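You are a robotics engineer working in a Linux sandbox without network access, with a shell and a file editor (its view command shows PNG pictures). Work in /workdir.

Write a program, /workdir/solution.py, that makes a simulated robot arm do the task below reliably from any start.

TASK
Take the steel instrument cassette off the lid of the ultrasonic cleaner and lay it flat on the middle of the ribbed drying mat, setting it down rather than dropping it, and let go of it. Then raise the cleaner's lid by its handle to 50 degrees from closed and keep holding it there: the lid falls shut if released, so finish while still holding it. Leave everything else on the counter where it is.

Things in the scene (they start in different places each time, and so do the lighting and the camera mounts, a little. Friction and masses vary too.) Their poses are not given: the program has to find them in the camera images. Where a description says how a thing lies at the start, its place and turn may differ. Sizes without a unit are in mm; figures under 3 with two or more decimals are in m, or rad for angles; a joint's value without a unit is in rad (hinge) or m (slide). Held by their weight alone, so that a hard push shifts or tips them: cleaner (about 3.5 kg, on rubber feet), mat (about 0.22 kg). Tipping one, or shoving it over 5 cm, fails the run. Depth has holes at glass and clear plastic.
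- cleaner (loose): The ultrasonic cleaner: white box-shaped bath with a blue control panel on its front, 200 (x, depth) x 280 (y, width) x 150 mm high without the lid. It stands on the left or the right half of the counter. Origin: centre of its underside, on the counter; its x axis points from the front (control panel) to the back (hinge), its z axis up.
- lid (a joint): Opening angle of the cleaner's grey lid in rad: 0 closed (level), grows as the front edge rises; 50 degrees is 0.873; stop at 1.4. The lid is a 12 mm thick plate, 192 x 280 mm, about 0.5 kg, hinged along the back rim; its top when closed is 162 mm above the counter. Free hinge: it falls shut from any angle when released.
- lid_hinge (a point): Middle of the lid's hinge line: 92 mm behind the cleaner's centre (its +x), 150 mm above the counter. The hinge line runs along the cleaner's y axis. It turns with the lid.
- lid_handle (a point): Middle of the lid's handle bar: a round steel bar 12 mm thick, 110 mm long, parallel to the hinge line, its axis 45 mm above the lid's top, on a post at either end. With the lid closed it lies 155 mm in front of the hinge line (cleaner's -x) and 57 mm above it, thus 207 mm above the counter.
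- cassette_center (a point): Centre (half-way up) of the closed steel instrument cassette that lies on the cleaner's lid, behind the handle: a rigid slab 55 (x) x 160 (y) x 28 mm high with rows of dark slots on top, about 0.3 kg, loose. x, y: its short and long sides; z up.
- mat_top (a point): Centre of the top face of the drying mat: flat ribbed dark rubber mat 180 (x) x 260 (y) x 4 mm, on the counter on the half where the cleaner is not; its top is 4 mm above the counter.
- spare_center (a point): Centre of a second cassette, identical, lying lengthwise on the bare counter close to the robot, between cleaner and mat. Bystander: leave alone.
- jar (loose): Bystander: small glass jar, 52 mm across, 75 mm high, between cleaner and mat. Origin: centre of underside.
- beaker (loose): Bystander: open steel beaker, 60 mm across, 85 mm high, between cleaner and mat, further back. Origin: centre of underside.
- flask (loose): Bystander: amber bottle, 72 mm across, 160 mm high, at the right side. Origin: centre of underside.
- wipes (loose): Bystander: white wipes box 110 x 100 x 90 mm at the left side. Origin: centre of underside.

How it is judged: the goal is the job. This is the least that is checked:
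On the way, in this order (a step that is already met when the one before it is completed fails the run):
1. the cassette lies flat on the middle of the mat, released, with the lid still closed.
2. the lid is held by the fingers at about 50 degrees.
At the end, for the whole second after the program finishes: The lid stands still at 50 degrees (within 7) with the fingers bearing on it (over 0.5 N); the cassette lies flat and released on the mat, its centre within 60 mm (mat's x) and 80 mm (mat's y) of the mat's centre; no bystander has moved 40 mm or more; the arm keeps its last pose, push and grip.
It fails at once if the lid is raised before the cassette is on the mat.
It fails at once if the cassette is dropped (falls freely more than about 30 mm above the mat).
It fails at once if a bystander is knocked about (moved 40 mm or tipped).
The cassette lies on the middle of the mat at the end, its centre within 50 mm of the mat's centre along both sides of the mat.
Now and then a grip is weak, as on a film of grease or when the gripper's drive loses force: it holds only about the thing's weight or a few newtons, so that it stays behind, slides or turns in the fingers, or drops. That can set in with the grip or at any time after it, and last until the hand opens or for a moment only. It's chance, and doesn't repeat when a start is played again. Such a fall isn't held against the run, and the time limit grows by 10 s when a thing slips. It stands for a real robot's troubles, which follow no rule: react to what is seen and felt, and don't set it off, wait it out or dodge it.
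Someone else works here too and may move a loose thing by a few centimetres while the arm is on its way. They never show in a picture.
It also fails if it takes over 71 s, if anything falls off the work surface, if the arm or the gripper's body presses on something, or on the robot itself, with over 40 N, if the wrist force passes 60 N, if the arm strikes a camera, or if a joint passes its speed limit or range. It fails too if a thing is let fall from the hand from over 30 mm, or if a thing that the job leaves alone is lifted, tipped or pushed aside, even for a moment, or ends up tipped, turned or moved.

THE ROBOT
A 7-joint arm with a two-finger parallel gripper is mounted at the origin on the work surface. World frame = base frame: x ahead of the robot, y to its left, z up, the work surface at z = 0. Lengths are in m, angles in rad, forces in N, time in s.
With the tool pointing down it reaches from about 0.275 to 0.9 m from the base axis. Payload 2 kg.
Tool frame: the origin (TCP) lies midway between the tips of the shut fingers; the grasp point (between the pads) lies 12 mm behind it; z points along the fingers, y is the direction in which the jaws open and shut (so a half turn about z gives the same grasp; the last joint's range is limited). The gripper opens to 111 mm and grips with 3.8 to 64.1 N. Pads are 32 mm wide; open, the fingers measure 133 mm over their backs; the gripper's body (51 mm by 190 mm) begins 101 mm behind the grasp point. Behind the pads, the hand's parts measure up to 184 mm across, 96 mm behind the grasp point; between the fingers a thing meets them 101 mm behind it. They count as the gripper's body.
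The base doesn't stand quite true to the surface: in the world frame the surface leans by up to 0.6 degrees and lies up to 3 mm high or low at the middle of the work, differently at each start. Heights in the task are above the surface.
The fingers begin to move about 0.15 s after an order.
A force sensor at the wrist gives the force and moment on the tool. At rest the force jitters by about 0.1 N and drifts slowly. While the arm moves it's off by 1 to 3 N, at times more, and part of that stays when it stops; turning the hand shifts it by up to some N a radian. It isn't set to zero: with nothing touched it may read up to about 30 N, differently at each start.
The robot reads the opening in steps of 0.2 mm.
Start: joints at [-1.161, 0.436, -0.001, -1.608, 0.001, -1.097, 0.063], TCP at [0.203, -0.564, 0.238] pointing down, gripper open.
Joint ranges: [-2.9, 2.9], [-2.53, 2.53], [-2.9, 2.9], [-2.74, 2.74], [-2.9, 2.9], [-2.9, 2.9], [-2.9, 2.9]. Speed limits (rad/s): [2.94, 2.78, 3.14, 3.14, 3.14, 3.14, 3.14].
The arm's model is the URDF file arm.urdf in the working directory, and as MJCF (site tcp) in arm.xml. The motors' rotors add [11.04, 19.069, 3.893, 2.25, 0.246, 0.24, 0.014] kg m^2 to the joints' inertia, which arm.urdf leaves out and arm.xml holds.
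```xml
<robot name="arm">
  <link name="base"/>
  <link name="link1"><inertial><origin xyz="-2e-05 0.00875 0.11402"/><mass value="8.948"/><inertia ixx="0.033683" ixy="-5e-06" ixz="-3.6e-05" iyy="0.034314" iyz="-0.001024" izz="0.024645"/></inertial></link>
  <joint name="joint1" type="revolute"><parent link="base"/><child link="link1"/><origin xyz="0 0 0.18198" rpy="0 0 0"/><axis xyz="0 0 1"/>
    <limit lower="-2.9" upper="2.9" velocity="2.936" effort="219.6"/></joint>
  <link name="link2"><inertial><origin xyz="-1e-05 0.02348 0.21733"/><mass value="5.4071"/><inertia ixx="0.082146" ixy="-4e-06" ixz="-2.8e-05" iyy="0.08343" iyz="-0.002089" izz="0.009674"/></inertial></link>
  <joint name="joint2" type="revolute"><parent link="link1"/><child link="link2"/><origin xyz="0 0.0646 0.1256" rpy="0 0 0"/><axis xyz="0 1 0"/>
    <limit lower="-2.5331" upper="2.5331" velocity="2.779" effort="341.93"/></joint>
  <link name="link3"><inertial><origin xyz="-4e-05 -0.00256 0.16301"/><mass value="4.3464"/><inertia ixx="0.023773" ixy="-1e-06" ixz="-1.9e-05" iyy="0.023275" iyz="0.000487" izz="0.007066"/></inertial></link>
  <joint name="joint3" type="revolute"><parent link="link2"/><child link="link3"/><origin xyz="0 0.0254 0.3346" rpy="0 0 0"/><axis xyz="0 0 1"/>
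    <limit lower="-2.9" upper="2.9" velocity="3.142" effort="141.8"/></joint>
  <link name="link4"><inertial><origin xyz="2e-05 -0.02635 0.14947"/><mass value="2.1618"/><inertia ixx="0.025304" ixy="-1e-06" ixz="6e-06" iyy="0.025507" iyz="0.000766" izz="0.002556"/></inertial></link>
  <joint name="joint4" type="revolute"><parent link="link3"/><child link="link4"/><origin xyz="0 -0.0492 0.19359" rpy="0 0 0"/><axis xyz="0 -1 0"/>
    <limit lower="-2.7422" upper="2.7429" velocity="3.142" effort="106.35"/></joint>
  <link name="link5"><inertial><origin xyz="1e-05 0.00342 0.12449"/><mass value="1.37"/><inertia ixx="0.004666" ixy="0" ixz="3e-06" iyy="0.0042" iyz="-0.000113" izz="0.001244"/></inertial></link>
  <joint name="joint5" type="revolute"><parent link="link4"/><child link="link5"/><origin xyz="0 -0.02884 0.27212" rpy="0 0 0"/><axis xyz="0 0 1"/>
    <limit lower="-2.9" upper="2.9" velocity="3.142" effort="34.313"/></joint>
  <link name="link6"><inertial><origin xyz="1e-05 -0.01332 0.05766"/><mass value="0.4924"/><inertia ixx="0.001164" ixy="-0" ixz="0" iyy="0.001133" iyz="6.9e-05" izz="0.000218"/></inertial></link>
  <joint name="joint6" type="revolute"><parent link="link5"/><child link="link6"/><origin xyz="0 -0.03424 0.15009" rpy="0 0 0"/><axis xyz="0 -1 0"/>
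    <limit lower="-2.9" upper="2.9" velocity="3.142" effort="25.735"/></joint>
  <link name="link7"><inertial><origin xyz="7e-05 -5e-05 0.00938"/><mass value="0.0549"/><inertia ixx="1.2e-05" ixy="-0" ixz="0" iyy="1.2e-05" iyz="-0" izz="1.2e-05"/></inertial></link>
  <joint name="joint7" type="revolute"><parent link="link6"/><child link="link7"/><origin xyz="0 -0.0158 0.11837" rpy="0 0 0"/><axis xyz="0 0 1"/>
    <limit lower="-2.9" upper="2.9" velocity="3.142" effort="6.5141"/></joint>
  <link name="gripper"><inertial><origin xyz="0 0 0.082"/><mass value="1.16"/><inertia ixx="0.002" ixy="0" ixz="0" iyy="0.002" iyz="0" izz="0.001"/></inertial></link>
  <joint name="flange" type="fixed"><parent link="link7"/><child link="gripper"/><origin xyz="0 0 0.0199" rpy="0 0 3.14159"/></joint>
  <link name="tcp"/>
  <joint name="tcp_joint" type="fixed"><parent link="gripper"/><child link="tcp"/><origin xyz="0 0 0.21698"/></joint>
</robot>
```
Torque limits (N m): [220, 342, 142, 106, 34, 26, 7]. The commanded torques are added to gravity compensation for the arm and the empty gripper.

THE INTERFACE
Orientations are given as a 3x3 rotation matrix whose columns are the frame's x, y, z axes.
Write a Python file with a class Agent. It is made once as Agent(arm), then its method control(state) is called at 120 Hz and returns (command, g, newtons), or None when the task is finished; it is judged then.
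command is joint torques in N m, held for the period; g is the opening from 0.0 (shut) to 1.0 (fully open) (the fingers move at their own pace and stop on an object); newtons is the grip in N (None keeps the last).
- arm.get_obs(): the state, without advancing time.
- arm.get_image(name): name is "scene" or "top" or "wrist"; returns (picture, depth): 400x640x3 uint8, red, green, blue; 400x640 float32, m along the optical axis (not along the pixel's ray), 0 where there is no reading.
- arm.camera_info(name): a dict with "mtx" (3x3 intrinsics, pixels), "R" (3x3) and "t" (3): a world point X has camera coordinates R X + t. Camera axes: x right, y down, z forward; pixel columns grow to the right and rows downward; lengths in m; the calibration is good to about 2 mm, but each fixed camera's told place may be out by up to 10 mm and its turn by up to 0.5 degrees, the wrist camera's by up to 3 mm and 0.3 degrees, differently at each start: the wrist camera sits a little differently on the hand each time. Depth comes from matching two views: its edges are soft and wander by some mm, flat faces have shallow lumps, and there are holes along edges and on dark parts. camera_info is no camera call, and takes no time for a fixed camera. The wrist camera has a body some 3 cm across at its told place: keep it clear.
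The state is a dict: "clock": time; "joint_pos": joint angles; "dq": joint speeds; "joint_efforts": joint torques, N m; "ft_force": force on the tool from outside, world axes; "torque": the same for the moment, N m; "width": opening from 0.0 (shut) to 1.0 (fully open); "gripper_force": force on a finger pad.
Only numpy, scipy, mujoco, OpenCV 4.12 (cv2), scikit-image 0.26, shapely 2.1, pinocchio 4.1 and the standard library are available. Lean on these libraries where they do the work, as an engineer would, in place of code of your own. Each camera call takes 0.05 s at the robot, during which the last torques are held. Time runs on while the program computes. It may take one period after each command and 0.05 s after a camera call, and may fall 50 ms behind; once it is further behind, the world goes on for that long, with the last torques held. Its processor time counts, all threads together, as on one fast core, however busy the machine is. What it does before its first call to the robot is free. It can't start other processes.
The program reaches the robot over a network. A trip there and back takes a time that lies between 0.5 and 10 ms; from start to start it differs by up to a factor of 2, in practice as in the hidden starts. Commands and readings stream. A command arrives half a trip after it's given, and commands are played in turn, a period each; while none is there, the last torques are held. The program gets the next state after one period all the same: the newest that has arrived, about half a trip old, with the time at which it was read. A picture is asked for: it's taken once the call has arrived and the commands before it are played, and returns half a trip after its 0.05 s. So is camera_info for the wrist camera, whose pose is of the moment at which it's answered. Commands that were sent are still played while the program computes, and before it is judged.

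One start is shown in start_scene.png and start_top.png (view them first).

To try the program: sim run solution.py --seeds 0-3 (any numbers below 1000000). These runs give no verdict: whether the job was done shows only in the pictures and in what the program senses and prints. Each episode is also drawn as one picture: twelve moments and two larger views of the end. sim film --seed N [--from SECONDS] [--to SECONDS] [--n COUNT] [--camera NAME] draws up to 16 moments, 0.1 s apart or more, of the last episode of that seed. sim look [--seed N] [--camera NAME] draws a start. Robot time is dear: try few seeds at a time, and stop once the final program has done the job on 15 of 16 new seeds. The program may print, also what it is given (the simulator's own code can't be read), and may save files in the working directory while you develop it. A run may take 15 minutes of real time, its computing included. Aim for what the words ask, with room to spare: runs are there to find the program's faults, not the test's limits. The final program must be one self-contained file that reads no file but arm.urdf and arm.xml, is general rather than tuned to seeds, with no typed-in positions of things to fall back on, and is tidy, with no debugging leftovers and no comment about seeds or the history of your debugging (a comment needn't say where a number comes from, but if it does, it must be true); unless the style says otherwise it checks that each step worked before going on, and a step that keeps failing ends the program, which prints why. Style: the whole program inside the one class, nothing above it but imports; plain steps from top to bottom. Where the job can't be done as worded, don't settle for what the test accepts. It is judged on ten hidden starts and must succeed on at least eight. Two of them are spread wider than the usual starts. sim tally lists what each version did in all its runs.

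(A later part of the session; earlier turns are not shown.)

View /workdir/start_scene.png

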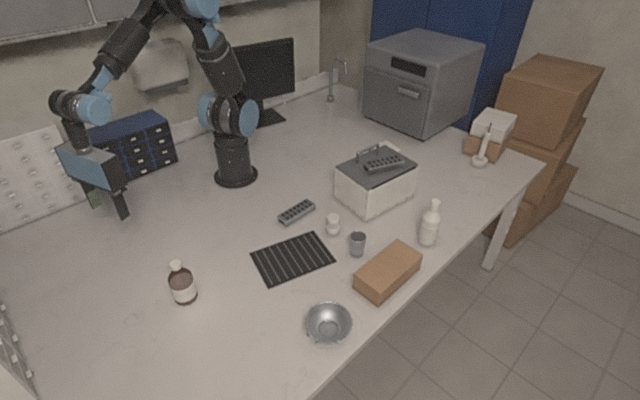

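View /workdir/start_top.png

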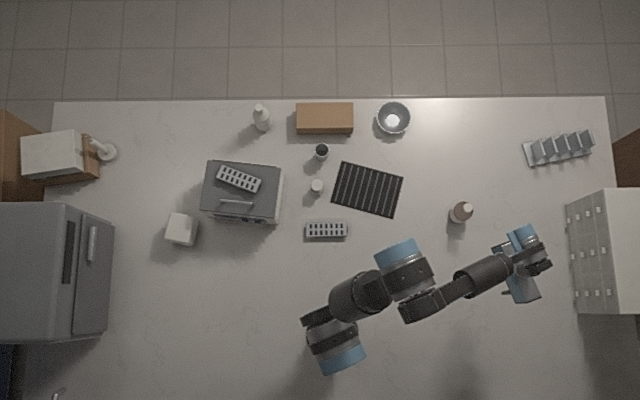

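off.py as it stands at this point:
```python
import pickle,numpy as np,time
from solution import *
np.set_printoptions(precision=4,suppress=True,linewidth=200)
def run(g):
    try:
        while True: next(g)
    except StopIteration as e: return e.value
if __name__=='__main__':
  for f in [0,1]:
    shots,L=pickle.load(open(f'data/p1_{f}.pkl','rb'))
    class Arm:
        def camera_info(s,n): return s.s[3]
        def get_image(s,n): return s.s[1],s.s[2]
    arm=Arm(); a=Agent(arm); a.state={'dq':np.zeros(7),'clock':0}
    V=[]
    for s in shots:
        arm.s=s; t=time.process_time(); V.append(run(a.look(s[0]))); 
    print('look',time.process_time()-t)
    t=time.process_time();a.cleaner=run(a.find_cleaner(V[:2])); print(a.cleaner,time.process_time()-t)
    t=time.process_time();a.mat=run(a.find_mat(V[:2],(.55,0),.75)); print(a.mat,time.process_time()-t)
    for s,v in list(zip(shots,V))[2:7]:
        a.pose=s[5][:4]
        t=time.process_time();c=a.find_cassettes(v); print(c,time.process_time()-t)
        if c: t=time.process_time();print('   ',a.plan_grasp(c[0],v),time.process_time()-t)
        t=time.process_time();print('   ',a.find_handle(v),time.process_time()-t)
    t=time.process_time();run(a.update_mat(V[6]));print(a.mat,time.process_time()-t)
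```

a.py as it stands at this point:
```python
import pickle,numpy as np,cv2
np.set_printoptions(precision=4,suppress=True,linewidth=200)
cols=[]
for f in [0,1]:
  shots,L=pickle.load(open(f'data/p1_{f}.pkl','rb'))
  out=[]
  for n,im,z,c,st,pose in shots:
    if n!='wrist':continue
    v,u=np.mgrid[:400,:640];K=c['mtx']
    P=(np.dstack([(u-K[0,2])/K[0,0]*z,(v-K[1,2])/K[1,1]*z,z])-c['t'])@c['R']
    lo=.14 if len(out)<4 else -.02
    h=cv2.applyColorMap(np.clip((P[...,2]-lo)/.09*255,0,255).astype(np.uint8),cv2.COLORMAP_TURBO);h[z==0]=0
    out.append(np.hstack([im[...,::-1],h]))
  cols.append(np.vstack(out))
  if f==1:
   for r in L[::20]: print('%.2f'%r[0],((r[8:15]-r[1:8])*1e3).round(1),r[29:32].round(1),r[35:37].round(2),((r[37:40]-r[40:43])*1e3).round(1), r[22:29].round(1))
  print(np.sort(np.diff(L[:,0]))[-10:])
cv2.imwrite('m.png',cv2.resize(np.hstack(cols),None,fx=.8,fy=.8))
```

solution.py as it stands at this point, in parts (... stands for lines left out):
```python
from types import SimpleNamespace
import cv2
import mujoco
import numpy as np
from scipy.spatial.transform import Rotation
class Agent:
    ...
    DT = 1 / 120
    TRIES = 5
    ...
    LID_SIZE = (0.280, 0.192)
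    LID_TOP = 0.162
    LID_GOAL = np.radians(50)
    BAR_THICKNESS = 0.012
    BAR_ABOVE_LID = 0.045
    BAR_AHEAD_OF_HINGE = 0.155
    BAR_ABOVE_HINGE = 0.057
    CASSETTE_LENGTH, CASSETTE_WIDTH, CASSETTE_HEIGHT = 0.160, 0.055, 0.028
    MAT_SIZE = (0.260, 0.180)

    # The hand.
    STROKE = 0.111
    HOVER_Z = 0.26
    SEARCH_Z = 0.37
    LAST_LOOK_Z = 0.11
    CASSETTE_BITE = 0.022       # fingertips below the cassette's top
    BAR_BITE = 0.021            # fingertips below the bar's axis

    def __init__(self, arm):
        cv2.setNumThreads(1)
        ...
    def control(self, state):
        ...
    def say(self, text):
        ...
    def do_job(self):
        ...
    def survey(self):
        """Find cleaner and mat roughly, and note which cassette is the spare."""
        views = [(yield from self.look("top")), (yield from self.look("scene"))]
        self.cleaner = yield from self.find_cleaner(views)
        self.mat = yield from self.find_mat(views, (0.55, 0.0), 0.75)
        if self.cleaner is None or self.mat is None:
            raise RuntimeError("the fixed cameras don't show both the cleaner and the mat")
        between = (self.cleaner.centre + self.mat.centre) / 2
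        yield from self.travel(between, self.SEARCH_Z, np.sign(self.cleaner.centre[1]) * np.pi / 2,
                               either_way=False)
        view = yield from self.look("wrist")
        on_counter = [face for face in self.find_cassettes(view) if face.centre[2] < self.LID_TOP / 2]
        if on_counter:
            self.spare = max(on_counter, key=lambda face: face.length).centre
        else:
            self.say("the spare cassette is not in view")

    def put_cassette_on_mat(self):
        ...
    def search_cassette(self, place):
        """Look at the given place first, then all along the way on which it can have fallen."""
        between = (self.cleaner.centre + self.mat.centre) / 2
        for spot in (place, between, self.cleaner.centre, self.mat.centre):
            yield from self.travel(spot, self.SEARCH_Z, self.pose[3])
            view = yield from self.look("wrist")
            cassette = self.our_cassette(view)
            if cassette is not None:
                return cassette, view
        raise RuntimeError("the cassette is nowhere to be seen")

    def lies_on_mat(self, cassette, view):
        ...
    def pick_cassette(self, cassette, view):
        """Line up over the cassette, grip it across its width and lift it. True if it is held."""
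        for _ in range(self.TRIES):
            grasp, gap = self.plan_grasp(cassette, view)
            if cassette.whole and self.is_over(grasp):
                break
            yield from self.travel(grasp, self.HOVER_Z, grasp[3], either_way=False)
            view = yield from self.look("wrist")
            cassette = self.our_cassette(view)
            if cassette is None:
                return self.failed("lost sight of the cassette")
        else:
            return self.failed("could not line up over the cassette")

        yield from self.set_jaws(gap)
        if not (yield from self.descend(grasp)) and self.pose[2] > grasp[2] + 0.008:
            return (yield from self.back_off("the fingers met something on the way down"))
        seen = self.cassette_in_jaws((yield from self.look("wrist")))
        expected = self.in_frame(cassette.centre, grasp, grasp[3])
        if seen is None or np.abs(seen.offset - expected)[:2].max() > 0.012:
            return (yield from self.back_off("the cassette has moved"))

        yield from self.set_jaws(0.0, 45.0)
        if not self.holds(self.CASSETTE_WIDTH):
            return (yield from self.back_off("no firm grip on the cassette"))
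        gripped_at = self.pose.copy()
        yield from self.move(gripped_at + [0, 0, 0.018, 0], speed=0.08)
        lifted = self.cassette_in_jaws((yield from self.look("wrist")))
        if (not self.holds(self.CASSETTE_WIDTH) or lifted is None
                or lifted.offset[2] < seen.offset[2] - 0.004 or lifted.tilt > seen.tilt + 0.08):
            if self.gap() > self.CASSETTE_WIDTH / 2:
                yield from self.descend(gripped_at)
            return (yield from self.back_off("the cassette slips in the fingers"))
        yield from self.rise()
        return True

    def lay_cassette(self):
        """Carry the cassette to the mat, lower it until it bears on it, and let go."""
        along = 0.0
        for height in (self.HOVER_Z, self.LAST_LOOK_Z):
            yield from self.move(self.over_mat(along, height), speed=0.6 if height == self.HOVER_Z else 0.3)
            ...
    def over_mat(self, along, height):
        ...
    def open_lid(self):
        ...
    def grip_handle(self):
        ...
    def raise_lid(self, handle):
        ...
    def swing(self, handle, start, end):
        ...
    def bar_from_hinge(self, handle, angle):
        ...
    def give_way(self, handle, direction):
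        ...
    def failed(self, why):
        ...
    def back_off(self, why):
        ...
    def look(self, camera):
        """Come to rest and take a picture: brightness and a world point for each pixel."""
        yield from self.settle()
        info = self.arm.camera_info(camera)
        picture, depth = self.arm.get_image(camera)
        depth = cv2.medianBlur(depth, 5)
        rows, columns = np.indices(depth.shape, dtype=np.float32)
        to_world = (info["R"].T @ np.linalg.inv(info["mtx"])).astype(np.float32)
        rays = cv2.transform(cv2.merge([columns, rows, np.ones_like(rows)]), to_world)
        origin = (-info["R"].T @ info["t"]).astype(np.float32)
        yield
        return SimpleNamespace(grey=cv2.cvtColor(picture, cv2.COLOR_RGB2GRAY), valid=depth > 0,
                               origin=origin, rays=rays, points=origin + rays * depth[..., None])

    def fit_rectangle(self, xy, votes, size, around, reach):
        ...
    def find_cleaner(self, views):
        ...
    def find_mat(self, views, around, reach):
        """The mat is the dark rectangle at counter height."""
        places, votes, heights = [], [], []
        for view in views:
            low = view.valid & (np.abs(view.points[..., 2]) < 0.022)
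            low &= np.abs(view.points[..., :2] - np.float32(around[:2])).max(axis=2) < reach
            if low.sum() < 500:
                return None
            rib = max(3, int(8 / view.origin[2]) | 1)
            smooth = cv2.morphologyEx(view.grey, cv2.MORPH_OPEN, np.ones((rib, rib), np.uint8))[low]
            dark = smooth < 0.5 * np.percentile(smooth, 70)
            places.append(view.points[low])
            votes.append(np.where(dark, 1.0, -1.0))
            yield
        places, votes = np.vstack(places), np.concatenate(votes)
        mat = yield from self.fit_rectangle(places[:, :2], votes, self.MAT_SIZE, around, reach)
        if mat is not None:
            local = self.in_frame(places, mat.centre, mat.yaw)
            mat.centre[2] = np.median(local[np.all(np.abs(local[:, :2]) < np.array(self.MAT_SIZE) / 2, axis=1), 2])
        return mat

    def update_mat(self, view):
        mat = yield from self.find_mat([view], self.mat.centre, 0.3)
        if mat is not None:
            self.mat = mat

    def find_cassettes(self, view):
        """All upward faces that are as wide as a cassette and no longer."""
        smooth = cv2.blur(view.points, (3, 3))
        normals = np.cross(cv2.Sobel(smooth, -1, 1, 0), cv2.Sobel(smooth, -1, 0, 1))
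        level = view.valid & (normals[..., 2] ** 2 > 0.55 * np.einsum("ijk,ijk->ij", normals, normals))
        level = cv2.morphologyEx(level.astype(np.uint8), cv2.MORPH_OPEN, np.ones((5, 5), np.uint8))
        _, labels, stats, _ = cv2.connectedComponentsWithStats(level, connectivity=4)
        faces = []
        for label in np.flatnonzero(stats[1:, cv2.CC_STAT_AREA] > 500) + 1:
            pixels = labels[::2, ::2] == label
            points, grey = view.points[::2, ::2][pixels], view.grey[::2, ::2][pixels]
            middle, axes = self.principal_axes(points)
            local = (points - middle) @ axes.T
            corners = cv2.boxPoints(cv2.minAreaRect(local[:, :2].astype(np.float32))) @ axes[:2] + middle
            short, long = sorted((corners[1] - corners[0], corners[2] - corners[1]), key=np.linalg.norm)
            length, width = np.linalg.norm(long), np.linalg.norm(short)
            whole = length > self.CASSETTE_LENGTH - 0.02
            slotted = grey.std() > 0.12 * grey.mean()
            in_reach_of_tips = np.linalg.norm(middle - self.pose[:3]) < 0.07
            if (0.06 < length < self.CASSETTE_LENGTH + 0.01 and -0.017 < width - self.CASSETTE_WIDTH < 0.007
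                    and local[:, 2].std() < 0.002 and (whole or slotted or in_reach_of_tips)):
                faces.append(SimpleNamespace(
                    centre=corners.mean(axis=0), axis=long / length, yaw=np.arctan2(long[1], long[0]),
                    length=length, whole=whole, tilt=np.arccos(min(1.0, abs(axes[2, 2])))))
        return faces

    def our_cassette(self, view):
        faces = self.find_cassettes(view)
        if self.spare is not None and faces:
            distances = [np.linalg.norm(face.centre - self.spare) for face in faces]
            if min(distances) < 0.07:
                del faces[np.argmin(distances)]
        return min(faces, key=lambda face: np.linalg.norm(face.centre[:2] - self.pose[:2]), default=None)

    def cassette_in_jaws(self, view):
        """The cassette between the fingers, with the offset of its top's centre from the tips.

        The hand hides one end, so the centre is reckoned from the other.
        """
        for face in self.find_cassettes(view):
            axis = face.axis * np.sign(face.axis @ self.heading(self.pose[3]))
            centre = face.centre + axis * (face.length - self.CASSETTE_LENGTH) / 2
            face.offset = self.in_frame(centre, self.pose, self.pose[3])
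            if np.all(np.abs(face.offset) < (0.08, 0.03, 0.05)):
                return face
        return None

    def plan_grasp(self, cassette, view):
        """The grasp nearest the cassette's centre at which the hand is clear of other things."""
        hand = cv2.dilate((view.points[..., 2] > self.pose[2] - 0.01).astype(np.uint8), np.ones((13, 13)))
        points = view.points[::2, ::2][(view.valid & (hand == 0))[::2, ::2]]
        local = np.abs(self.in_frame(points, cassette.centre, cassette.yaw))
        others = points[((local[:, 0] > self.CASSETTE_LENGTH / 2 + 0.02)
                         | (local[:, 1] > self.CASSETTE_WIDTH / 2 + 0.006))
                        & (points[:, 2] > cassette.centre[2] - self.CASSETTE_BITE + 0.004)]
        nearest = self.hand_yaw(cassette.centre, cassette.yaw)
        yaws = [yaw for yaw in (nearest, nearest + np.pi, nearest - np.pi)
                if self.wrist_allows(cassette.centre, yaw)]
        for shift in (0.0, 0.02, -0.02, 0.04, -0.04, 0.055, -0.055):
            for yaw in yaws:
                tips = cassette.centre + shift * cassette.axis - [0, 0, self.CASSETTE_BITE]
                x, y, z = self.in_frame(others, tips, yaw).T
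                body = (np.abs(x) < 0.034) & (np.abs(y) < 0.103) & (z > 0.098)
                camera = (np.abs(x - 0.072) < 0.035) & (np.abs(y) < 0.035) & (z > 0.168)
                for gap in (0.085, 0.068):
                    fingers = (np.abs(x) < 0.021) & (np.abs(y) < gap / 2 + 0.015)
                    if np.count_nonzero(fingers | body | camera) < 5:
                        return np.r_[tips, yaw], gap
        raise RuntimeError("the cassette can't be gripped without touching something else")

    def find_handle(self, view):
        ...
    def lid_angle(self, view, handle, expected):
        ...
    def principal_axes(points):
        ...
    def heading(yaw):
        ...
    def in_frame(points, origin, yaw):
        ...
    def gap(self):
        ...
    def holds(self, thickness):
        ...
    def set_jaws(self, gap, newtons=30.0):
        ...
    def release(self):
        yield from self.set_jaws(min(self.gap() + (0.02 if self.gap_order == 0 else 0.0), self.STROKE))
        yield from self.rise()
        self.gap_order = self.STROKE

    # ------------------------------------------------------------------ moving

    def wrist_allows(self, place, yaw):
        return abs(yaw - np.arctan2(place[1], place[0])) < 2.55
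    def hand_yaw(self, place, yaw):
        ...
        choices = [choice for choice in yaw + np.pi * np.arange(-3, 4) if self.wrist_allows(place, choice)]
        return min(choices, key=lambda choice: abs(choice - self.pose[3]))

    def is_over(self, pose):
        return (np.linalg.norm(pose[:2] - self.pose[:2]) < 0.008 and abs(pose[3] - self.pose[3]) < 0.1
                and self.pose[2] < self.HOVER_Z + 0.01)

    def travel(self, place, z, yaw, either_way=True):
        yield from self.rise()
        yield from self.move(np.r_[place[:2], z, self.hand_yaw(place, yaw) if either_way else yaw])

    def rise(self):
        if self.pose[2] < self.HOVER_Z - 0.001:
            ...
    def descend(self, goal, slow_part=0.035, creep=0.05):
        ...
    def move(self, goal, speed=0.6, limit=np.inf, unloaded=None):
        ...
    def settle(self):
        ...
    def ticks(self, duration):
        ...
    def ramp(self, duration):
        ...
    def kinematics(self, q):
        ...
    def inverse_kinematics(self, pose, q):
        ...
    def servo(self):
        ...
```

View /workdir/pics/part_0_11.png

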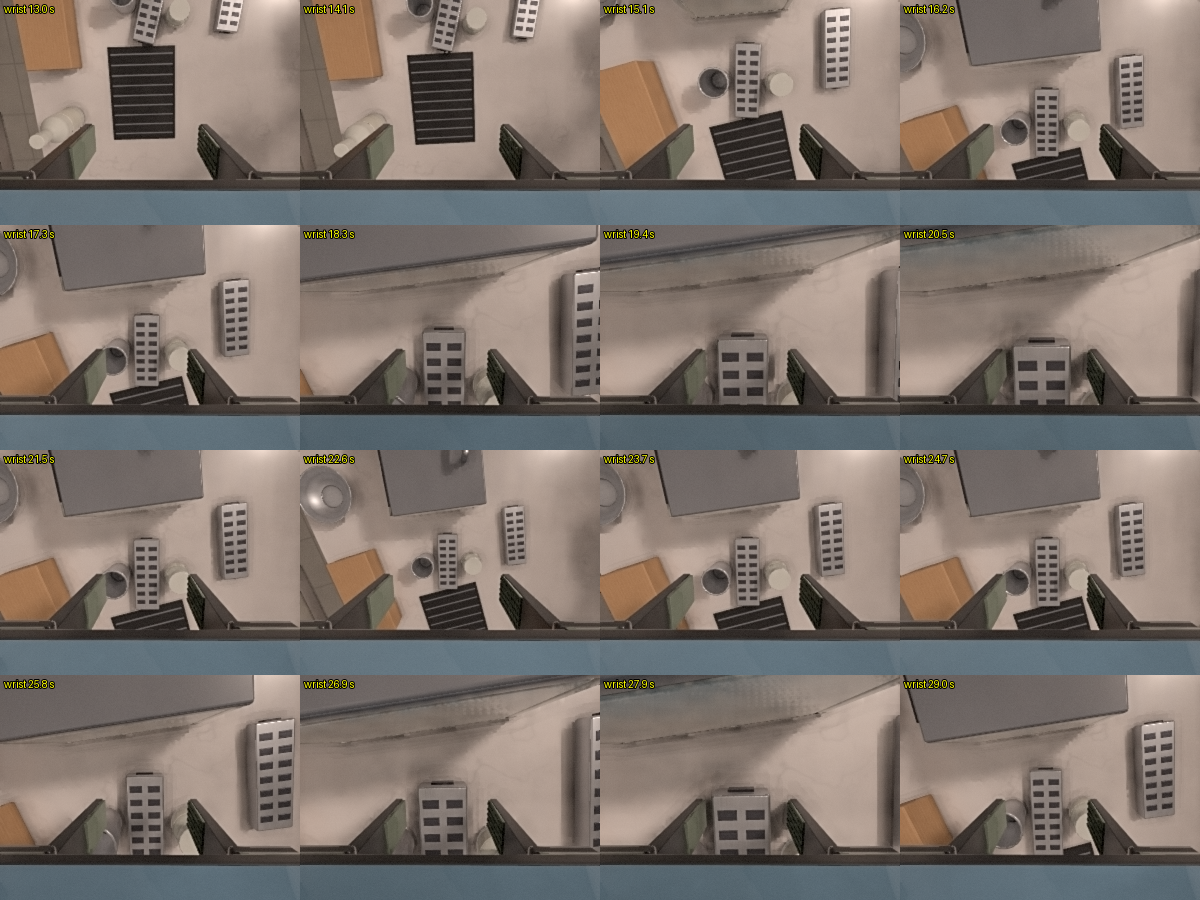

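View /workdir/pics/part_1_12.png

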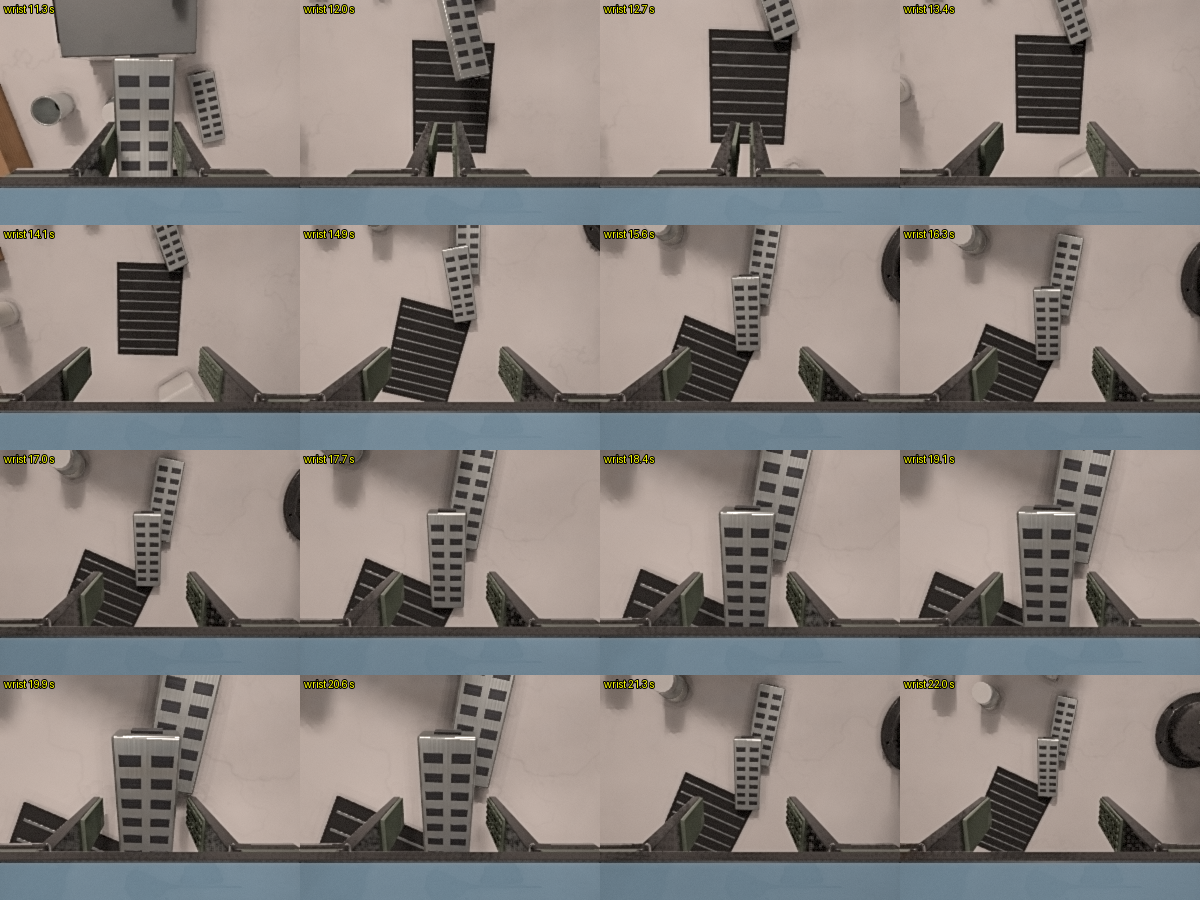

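```bash
cd /workdir; cat > a.py <<'E'
import pickle,numpy as np
from off import *
def load(f):
    u=pickle._Unpickler(open(f,'rb'))
    try: return u.load()[0]
    except Exception: return [v for v in u.memo.values() if isinstance(v,tuple) and len(v)==7 and isinstance(v[0],str)]
def view(s): return SimpleNamespace(grey=s[3],valid=s[4],origin=s[5],points=s[6])
if __name__=='__main__':
  a=Agent(None); out=[]
  for s in load('data/r_16821493.pkl')[7:15]:
    a.pose=s[2]; print(round(s[1],1),s[2],[(f.centre,f.length.round(3),f.tilt.round(2)) for f in a.find_cassettes(view(s))])
    h=cv2.applyColorMap(np.clip((s[6][...,2])/.09*255,0,255).astype(np.uint8),cv2.COLORMAP_TURBO);h[~s[4]]=0; out.append(h)
  cv2.imwrite('m.png',np.vstack([np.hstack(out[2:5]),np.hstack(out[5:8])]))
E
python a.py
```

View /workdir/m.png

```text
12.5 [ 0.457   0.363   0.26   -1.7802] [(array([0.3569, 0.2192, 0.0392]), np.float64(0.064), np.float64(0.24))]
13.8 [ 0.457   0.363   0.37   -1.7802] [(array([0.361 , 0.2035, 0.0427]), np.float64(0.092), np.float64(0.23))]
15.5 [ 0.361   0.2035  0.26   -1.4118] [(array([0.3527, 0.0775, 0.028 ]), np.float64(0.136), np.float64(0.01)), (array([0.3672, 0.1744, 0.0504]), np.float64(0.152), np.float64(0.24))]
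16.1 [ 0.3672  0.1744  0.26   -1.3877] [(array([0.353 , 0.067 , 0.0281]), np.float64(0.152), np.float64(0.01)), (array([0.3678, 0.1746, 0.0503]), np.float64(0.155), np.float64(0.24))]
20.1 [ 0.3678  0.1746  0.0283 -1.3635] [(array([0.3513, 0.0929, 0.0284]), np.float64(0.106), np.float64(0.01)), (array([0.3702, 0.1541, 0.0558]), np.float64(0.112), np.float64(0.23))]
22.2 [ 0.3678  0.1746  0.37   -1.3635] [(array([0.3535, 0.0676, 0.0279]), np.float64(0.153), np.float64(0.01)), (array([0.3689, 0.1736, 0.0504]), np.float64(0.153), np.float64(0.23))]
23.6 [ 0.3689  0.1736  0.26   -1.3864] [(array([0.3533, 0.0673, 0.0281]), np.float64(0.153), np.float64(0.01)), (array([0.3669, 0.1742, 0.0504]), np.float64(0.153), np.float64(0.24))]
27.6 [ 0.3669  0.1742  0.0284 -1.3668] [(array([0.3514, 0.0925, 0.0284]), np.float64(0.106), np.float64(0.01)), (array([0.3703, 0.1545, 0.0557]), np.float64(0.114), np.float64(0.23))]
```

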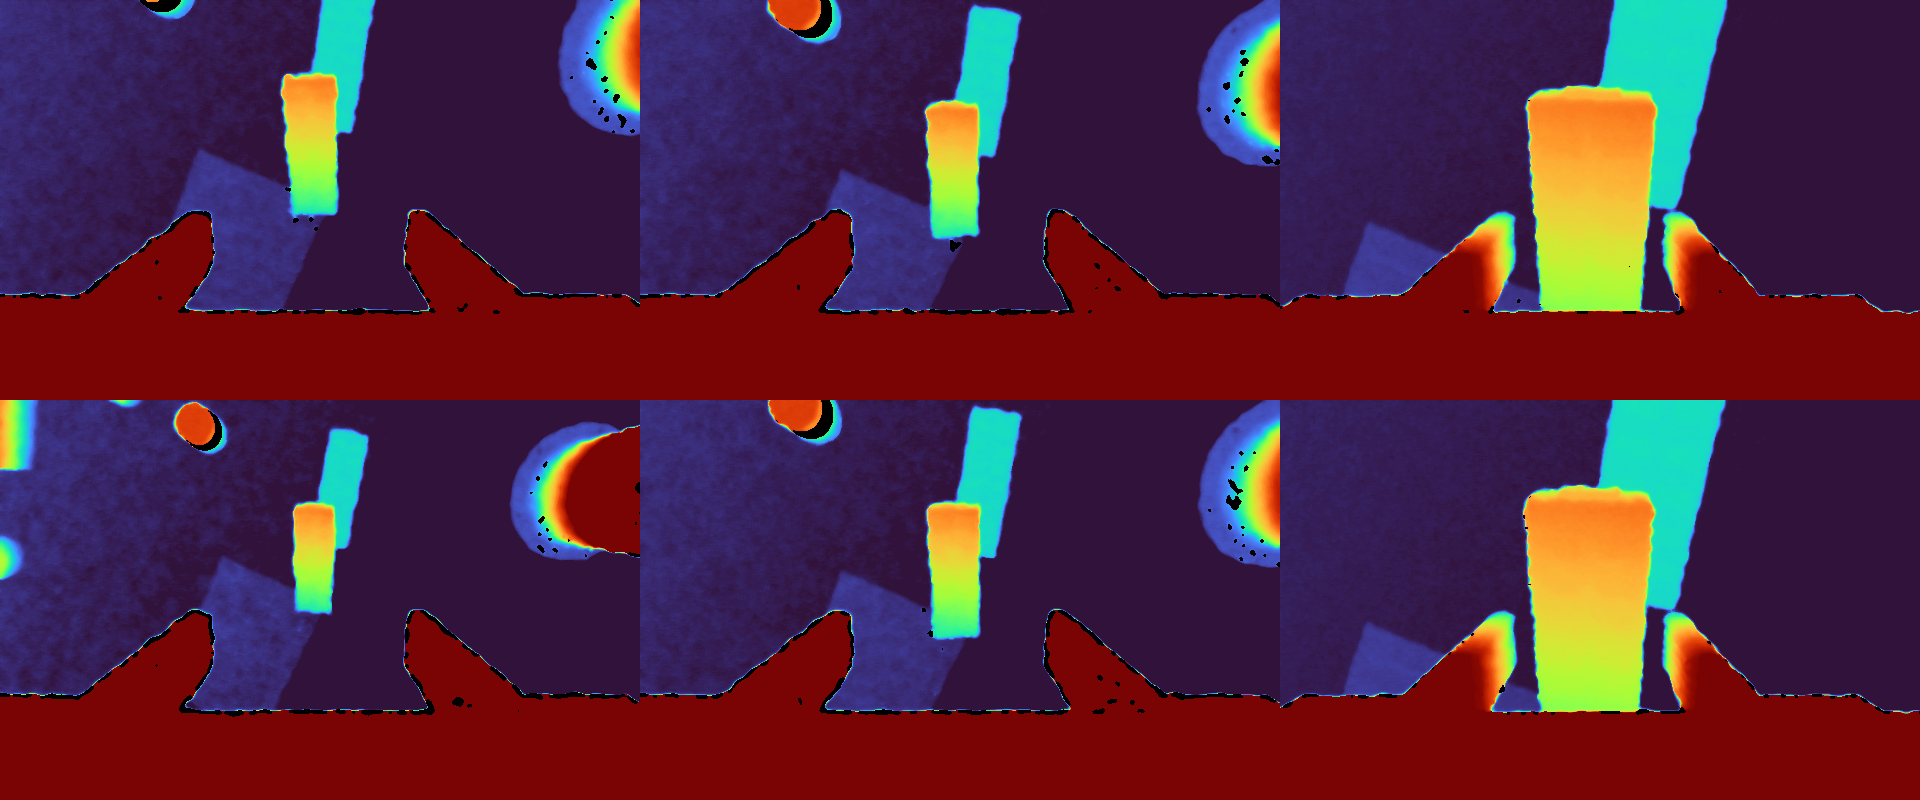

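```bash
cd /workdir; python - <<'E'
s=open('solution.py').read()
def rep(a,b):
    global s
    assert s.count(a)==1,a
    s=s.replace(a,b)
a=s.index('    def find_cassettes(self, view):'); b=s.index('    def our_cassette')
s=s[:a]+'''    def find_faces(self, view):
        """The flat faces that look more or less upward."""
        smooth = cv2.blur(view.points, (3, 3))
        normals = np.cross(cv2.Sobel(smooth, -1, 1, 0), cv2.Sobel(smooth, -1, 0, 1))
        upward = view.valid & (normals[..., 2] ** 2 > 0.55 * np.einsum("ijk,ijk->ij", normals, normals))
        upward = cv2.morphologyEx(upward.astype(np.uint8), cv2.MORPH_OPEN, np.ones((5, 5), np.uint8))
        _, labels, stats, _ = cv2.connectedComponentsWithStats(upward, connectivity=4)
        for label in np.flatnonzero(stats[1:, cv2.CC_STAT_AREA] > 500) + 1:
            pixels = labels[::2, ::2] == label
            points = view.points[::2, ::2][pixels]
            middle, axes = self.principal_axes(points)
            if ((points - middle) @ axes[2]).std() < 0.002:
                yield SimpleNamespace(points=points, grey=view.grey[::2, ::2][pixels], middle=middle,
                                      axes=axes, tilt=np.arccos(min(1.0, abs(axes[2, 2]))))

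    def as_wide_as_cassette(self, width):
        """Soft edges make a face look a little narrower than it is."""
        return -0.017 < width - self.CASSETTE_WIDTH < 0.007

    def find_cassettes(self, view):
        """Faces of a cassette's size, and slotted ones of its width that are partly hidden."""
        cassettes = []
        for face in self.find_faces(view):
            in_plane = ((face.points - face.middle) @ face.axes[:2].T).astype(np.float32)
            corners = cv2.boxPoints(cv2.minAreaRect(in_plane)) @ face.axes[:2] + face.middle
            short, long = sorted((corners[1] - corners[0], corners[2] - corners[1]), key=np.linalg.norm)
            length = np.linalg.norm(long)
            whole = length > self.CASSETTE_LENGTH - 0.02
            slotted = face.grey.std() > 0.12 * face.grey.mean()
            if (self.as_wide_as_cassette(np.linalg.norm(short))
                    and 0.06 < length < self.CASSETTE_LENGTH + 0.01 and (whole or slotted)):
                cassettes.append(SimpleNamespace(centre=corners.mean(axis=0), axis=long / length, whole=whole,
                                                 yaw=np.arctan2(long[1], long[0]), tilt=face.tilt))
        return cassettes

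'''+s[b:]
a=s.index('        for face in self.find_cassettes(view):\n            axis'); b=s.index('    def plan_grasp')
s=s[:a]+'''        for face in self.find_faces(view):
            points = self.in_frame(face.points, self.pose, self.pose[3])
            between_pads = np.all(np.abs(points - (0, 0, 0.02)) < (0.02, 0.01, 0.022), axis=1)
            if between_pads.sum() > 20 and self.as_wide_as_cassette(np.ptp(points[points[:, 0] < 0.03, 1])):
                x, y, z = points.T
                along = x.max() + 0.002 - self.CASSETTE_LENGTH / 2 * np.cos(face.tilt)
                height = np.polyval(np.polyfit(x, z, 1), along)
                return SimpleNamespace(offset=np.array([along, y[x < 0.03].mean(), height]), tilt=face.tilt)
        return None

'''+s[b:]
rep('''        on_counter = [face for face in self.find_cassettes(view) if face.centre[2] < self.LID_TOP / 2]
        if on_counter:
            self.spare = max(on_counter, key=lambda face: face.length).centre
''','''        on_counter = [found for found in self.find_cassettes(view) if found.centre[2] < self.LID_TOP / 2]
        if on_counter:
            self.spare = max(on_counter, key=lambda found: found.whole).centre
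''')
rep('''        between = (self.cleaner.centre + self.mat.centre) / 2
        yield from self.travel(between, self.SEARCH_Z, np.sign(self.cleaner.centre[1]) * np.pi / 2,
                               either_way=False)
''','''        yaw = np.copysign(np.pi / 2, self.cleaner.centre[1])
        between = (self.cleaner.centre + self.mat.centre) / 2
        yield from self.rise()
        yield from self.move(np.r_[(between - self.CAMERA_AHEAD * self.heading(yaw))[:2], self.SEARCH_Z, yaw])
''')
rep('''    STROKE = 0.111
''','''    STROKE = 0.111
    CAMERA_AHEAD = 0.072        # the wrist camera's distance from the fingers' axis
''')
rep('np.abs(x - 0.072)','np.abs(x - self.CAMERA_AHEAD)')
rep('yield from self.travel(grasp, self.HOVER_Z, grasp[3], either_way=False)','yield from self.move(np.r_[grasp[:2], self.HOVER_Z, grasp[3]])')
rep('''    def travel(self, place, z, yaw, either_way=True):''','''    def travel(self, place, z, yaw):''')
rep('self.hand_yaw(place, yaw) if either_way else yaw','self.hand_yaw(place, yaw)')
rep('''                        & (points[:, 2] > cassette.centre[2] - self.CASSETTE_BITE + 0.004)]''','''                        & (points[:, 2] > 0.018)]''')
rep('''(np.abs(y) < gap / 2 + 0.015)
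''','''(np.abs(y) < gap / 2 + 0.015) & (z > -0.002)
''')
rep('''            if self.gap() > self.CASSETTE_WIDTH / 2:
                yield from self.descend(gripped_at)
            return (yield from self.back_off("the cassette slips in the fingers"))
        yield from self.rise()
        return True
''','''        if firm:
            yield from self.rise()
            if self.holds(self.CASSETTE_WIDTH):
                return True
        if self.gap() > self.CASSETTE_WIDTH / 2:
            yield from self.descend(gripped_at)
        return (yield from self.back_off("the cassette slips in the fingers"))
''')
rep('''        if (not self.holds(self.CASSETTE_WIDTH) or lifted is None
                or lifted.offset[2] < seen.offset[2] - 0.004 or lifted.tilt > seen.tilt + 0.08):
''','''        firm = (self.holds(self.CASSETTE_WIDTH) and lifted is not None
                and lifted.offset[2] > seen.offset[2] - 0.004 and lifted.tilt < seen.tilt + 0.08)
''')
rep('origin=origin, rays=rays, points','origin=origin, points')
rep('places, votes, heights = [], [], []','places, votes = [], []')
open('solution.py','w').write(s)
E
cat > b.py <<'E'
from a import *
import glob
a=Agent(None)
for f in sorted(glob.glob('data/r_*')):
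  print(f)
  for s in load(f):
    if s[0]!='wrist':continue
    a.pose=s[2]; r=a.cassette_in_jaws(view(s))
    if r: print('  ',round(s[1],1),s[2],r.offset,r.tilt.round(2))
E
python b.py
```

```text
data/r_16284709.pkl
   9.6 [0.579  0.3182 0.1686 1.2796] [0.0008 0.     0.0219] 0.01
   10.6 [0.579  0.3182 0.1866 1.2796] [ 0.0009 -0.0008  0.0217] 0.01
   12.8 [ 0.607 -0.141  0.26   1.309] [-0.0002 -0.0011  0.0219] 0.01
data/r_16287889.pkl
   8.7 [ 0.6235 -0.1794  0.1661 -1.443 ] [-0.     -0.0003  0.0223] 0.01
   9.8 [ 0.6235 -0.1794  0.1841 -1.443 ] [-0.0003  0.0019  0.0224] 0.01
   12.2 [ 0.601   0.375   0.26   -1.6232] [-0.0008  0.0012  0.0224] 0.01
   13.5 [ 0.6099  0.3512  0.26   -1.6232] [0.0003 0.002  0.0226] 0.0
data/r_16392496.pkl
   8.4 [ 0.4538 -0.4195  0.1608 -1.864 ] [-0.001  -0.0005  0.0222] 0.01
   9.4 [ 0.4538 -0.4195  0.1788 -1.864 ] [-0.0019 -0.0012  0.022 ] 0.01
   12.0 [ 0.535   0.153   0.26   -1.8326] [-0.0017 -0.0016  0.0222] 0.01
   13.6 [ 0.531   0.1462  0.11   -1.8326] [-0.0009 -0.0013  0.0217] 0.01
data/r_16393658.pkl
   9.9 [0.5644 0.3001 0.1663 1.5075] [-0.0009 -0.      0.0223] 0.01
   10.9 [0.5644 0.3001 0.1843 1.5075] [-0.0008 -0.0004  0.0223] 0.01
   13.2 [ 0.493  -0.207   0.26    1.3614] [-0.0017 -0.0003  0.0225] 0.01
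   14.9 [ 0.5086 -0.2005  0.11    1.4137] [-0.0009 -0.0003  0.0219] 0.01
data/r_16393850.pkl
   9.8 [0.5294 0.2777 0.1721 1.396 ] [-0.     -0.0011  0.0221] 0.01
   10.8 [0.5294 0.2777 0.1901 1.396 ] [-0.0008 -0.0014  0.0221] 0.01
   12.9 [ 0.571  -0.147   0.26    1.4661] [-0.0018 -0.0013  0.0221] 0.01
   14.5 [ 0.5744 -0.1342  0.11    1.4661] [ 0.     -0.0013  0.0217] 0.01
data/r_16394262.pkl
   8.8 [ 0.5651 -0.1859  0.1663 -1.5321] [-0.0001 -0.0003  0.0219] 0.01
   9.8 [ 0.5651 -0.1859  0.1843 -1.5321] [-0.0003 -0.0005  0.0218] 0.01
   12.0 [ 0.553   0.291   0.26   -1.7802] [ 0.0001 -0.0016  0.0179] 0.0
   13.7 [ 0.5376  0.3161  0.11   -1.7802] [ 0.001  -0.0005  0.0174] 0.01
data/r_16451185.pkl
   9.9 [0.4512 0.3753 0.1674 1.6805] [ 0.     -0.0007  0.0221] 0.0
   10.9 [0.4512 0.3753 0.1854 1.6805] [0.0001 0.0006 0.022 ] 0.0
   13.3 [ 0.499  -0.147   0.26    1.5184] [0.0001 0.0003 0.0221] 0.0
   14.9 [ 0.4962 -0.1421  0.11    1.4661] [0.0009 0.0006 0.0216] 0.0
data/r_16451687.pkl
   9.9 [0.5217 0.2177 0.1707 1.3932] [-0.     -0.0008  0.0221] 0.01
   10.9 [0.5217 0.2177 0.1887 1.3932] [0.     0.0005 0.0221] 0.01
   13.2 [ 0.535  -0.273   0.26    1.6232] [-0.0007  0.0011  0.0221] 0.01
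   14.8 [ 0.5379 -0.2732  0.11    1.6232] [0.     0.0008 0.0215] 0.01
data/r_16553864.pkl
   10.0 [0.6257 0.1553 0.1655 1.2377] [ 0.0007 -0.0005  0.0225] 0.01
   11.0 [0.6257 0.1553 0.1835 1.2377] [0.0002 0.0017 0.0204] 0.0
   20.9 [0.6312 0.1397 0.1654 1.2264] [ 0.     -0.0007  0.0225] 0.01
   21.9 [0.6312 0.1397 0.1834 1.2264] [0.0001 0.0018 0.0225] 0.01
   24.2 [ 0.523  -0.357   0.26    1.7802] [0.0003 0.0021 0.0227] 0.01
   25.8 [ 0.5196 -0.3583  0.11    1.7802] [0.0008 0.0017 0.0221] 0.01
data/r_16691379.pkl
   8.7 [ 0.5817 -0.2742  0.1649 -1.9977] [-0.0001  0.0008  0.022 ] 0.0
   9.8 [ 0.5817 -0.2742  0.1829 -1.9977] [-0.0002 -0.0015  0.0218] 0.0
   20.4 [ 0.5853 -0.0477  0.0019 -1.8697] [-0.0541  0.0022  0.0219] 0.0
   28.1 [ 0.5852 -0.0471  0.0019 -1.8864] [-0.0542  0.0024  0.022 ] 0.0
data/r_16821493.pkl
   8.8 [ 0.4965 -0.2428  0.1713 -1.8434] [-0.0008 -0.0006  0.0222] 0.01
   9.8 [ 0.4965 -0.2428  0.1893 -1.8434] [-0.0001 -0.0003  0.0222] 0.01
   20.1 [ 0.3678  0.1746  0.0283 -1.3635] [-0.0001 -0.0017  0.0226] 0.23
   27.6 [ 0.3669  0.1742  0.0284 -1.3668] [-0.0002 -0.0009  0.0226] 0.23
   35.0 [ 0.3667  0.1739  0.0285 -1.3864] [-0.001  -0.0005  0.0224] 0.23
```

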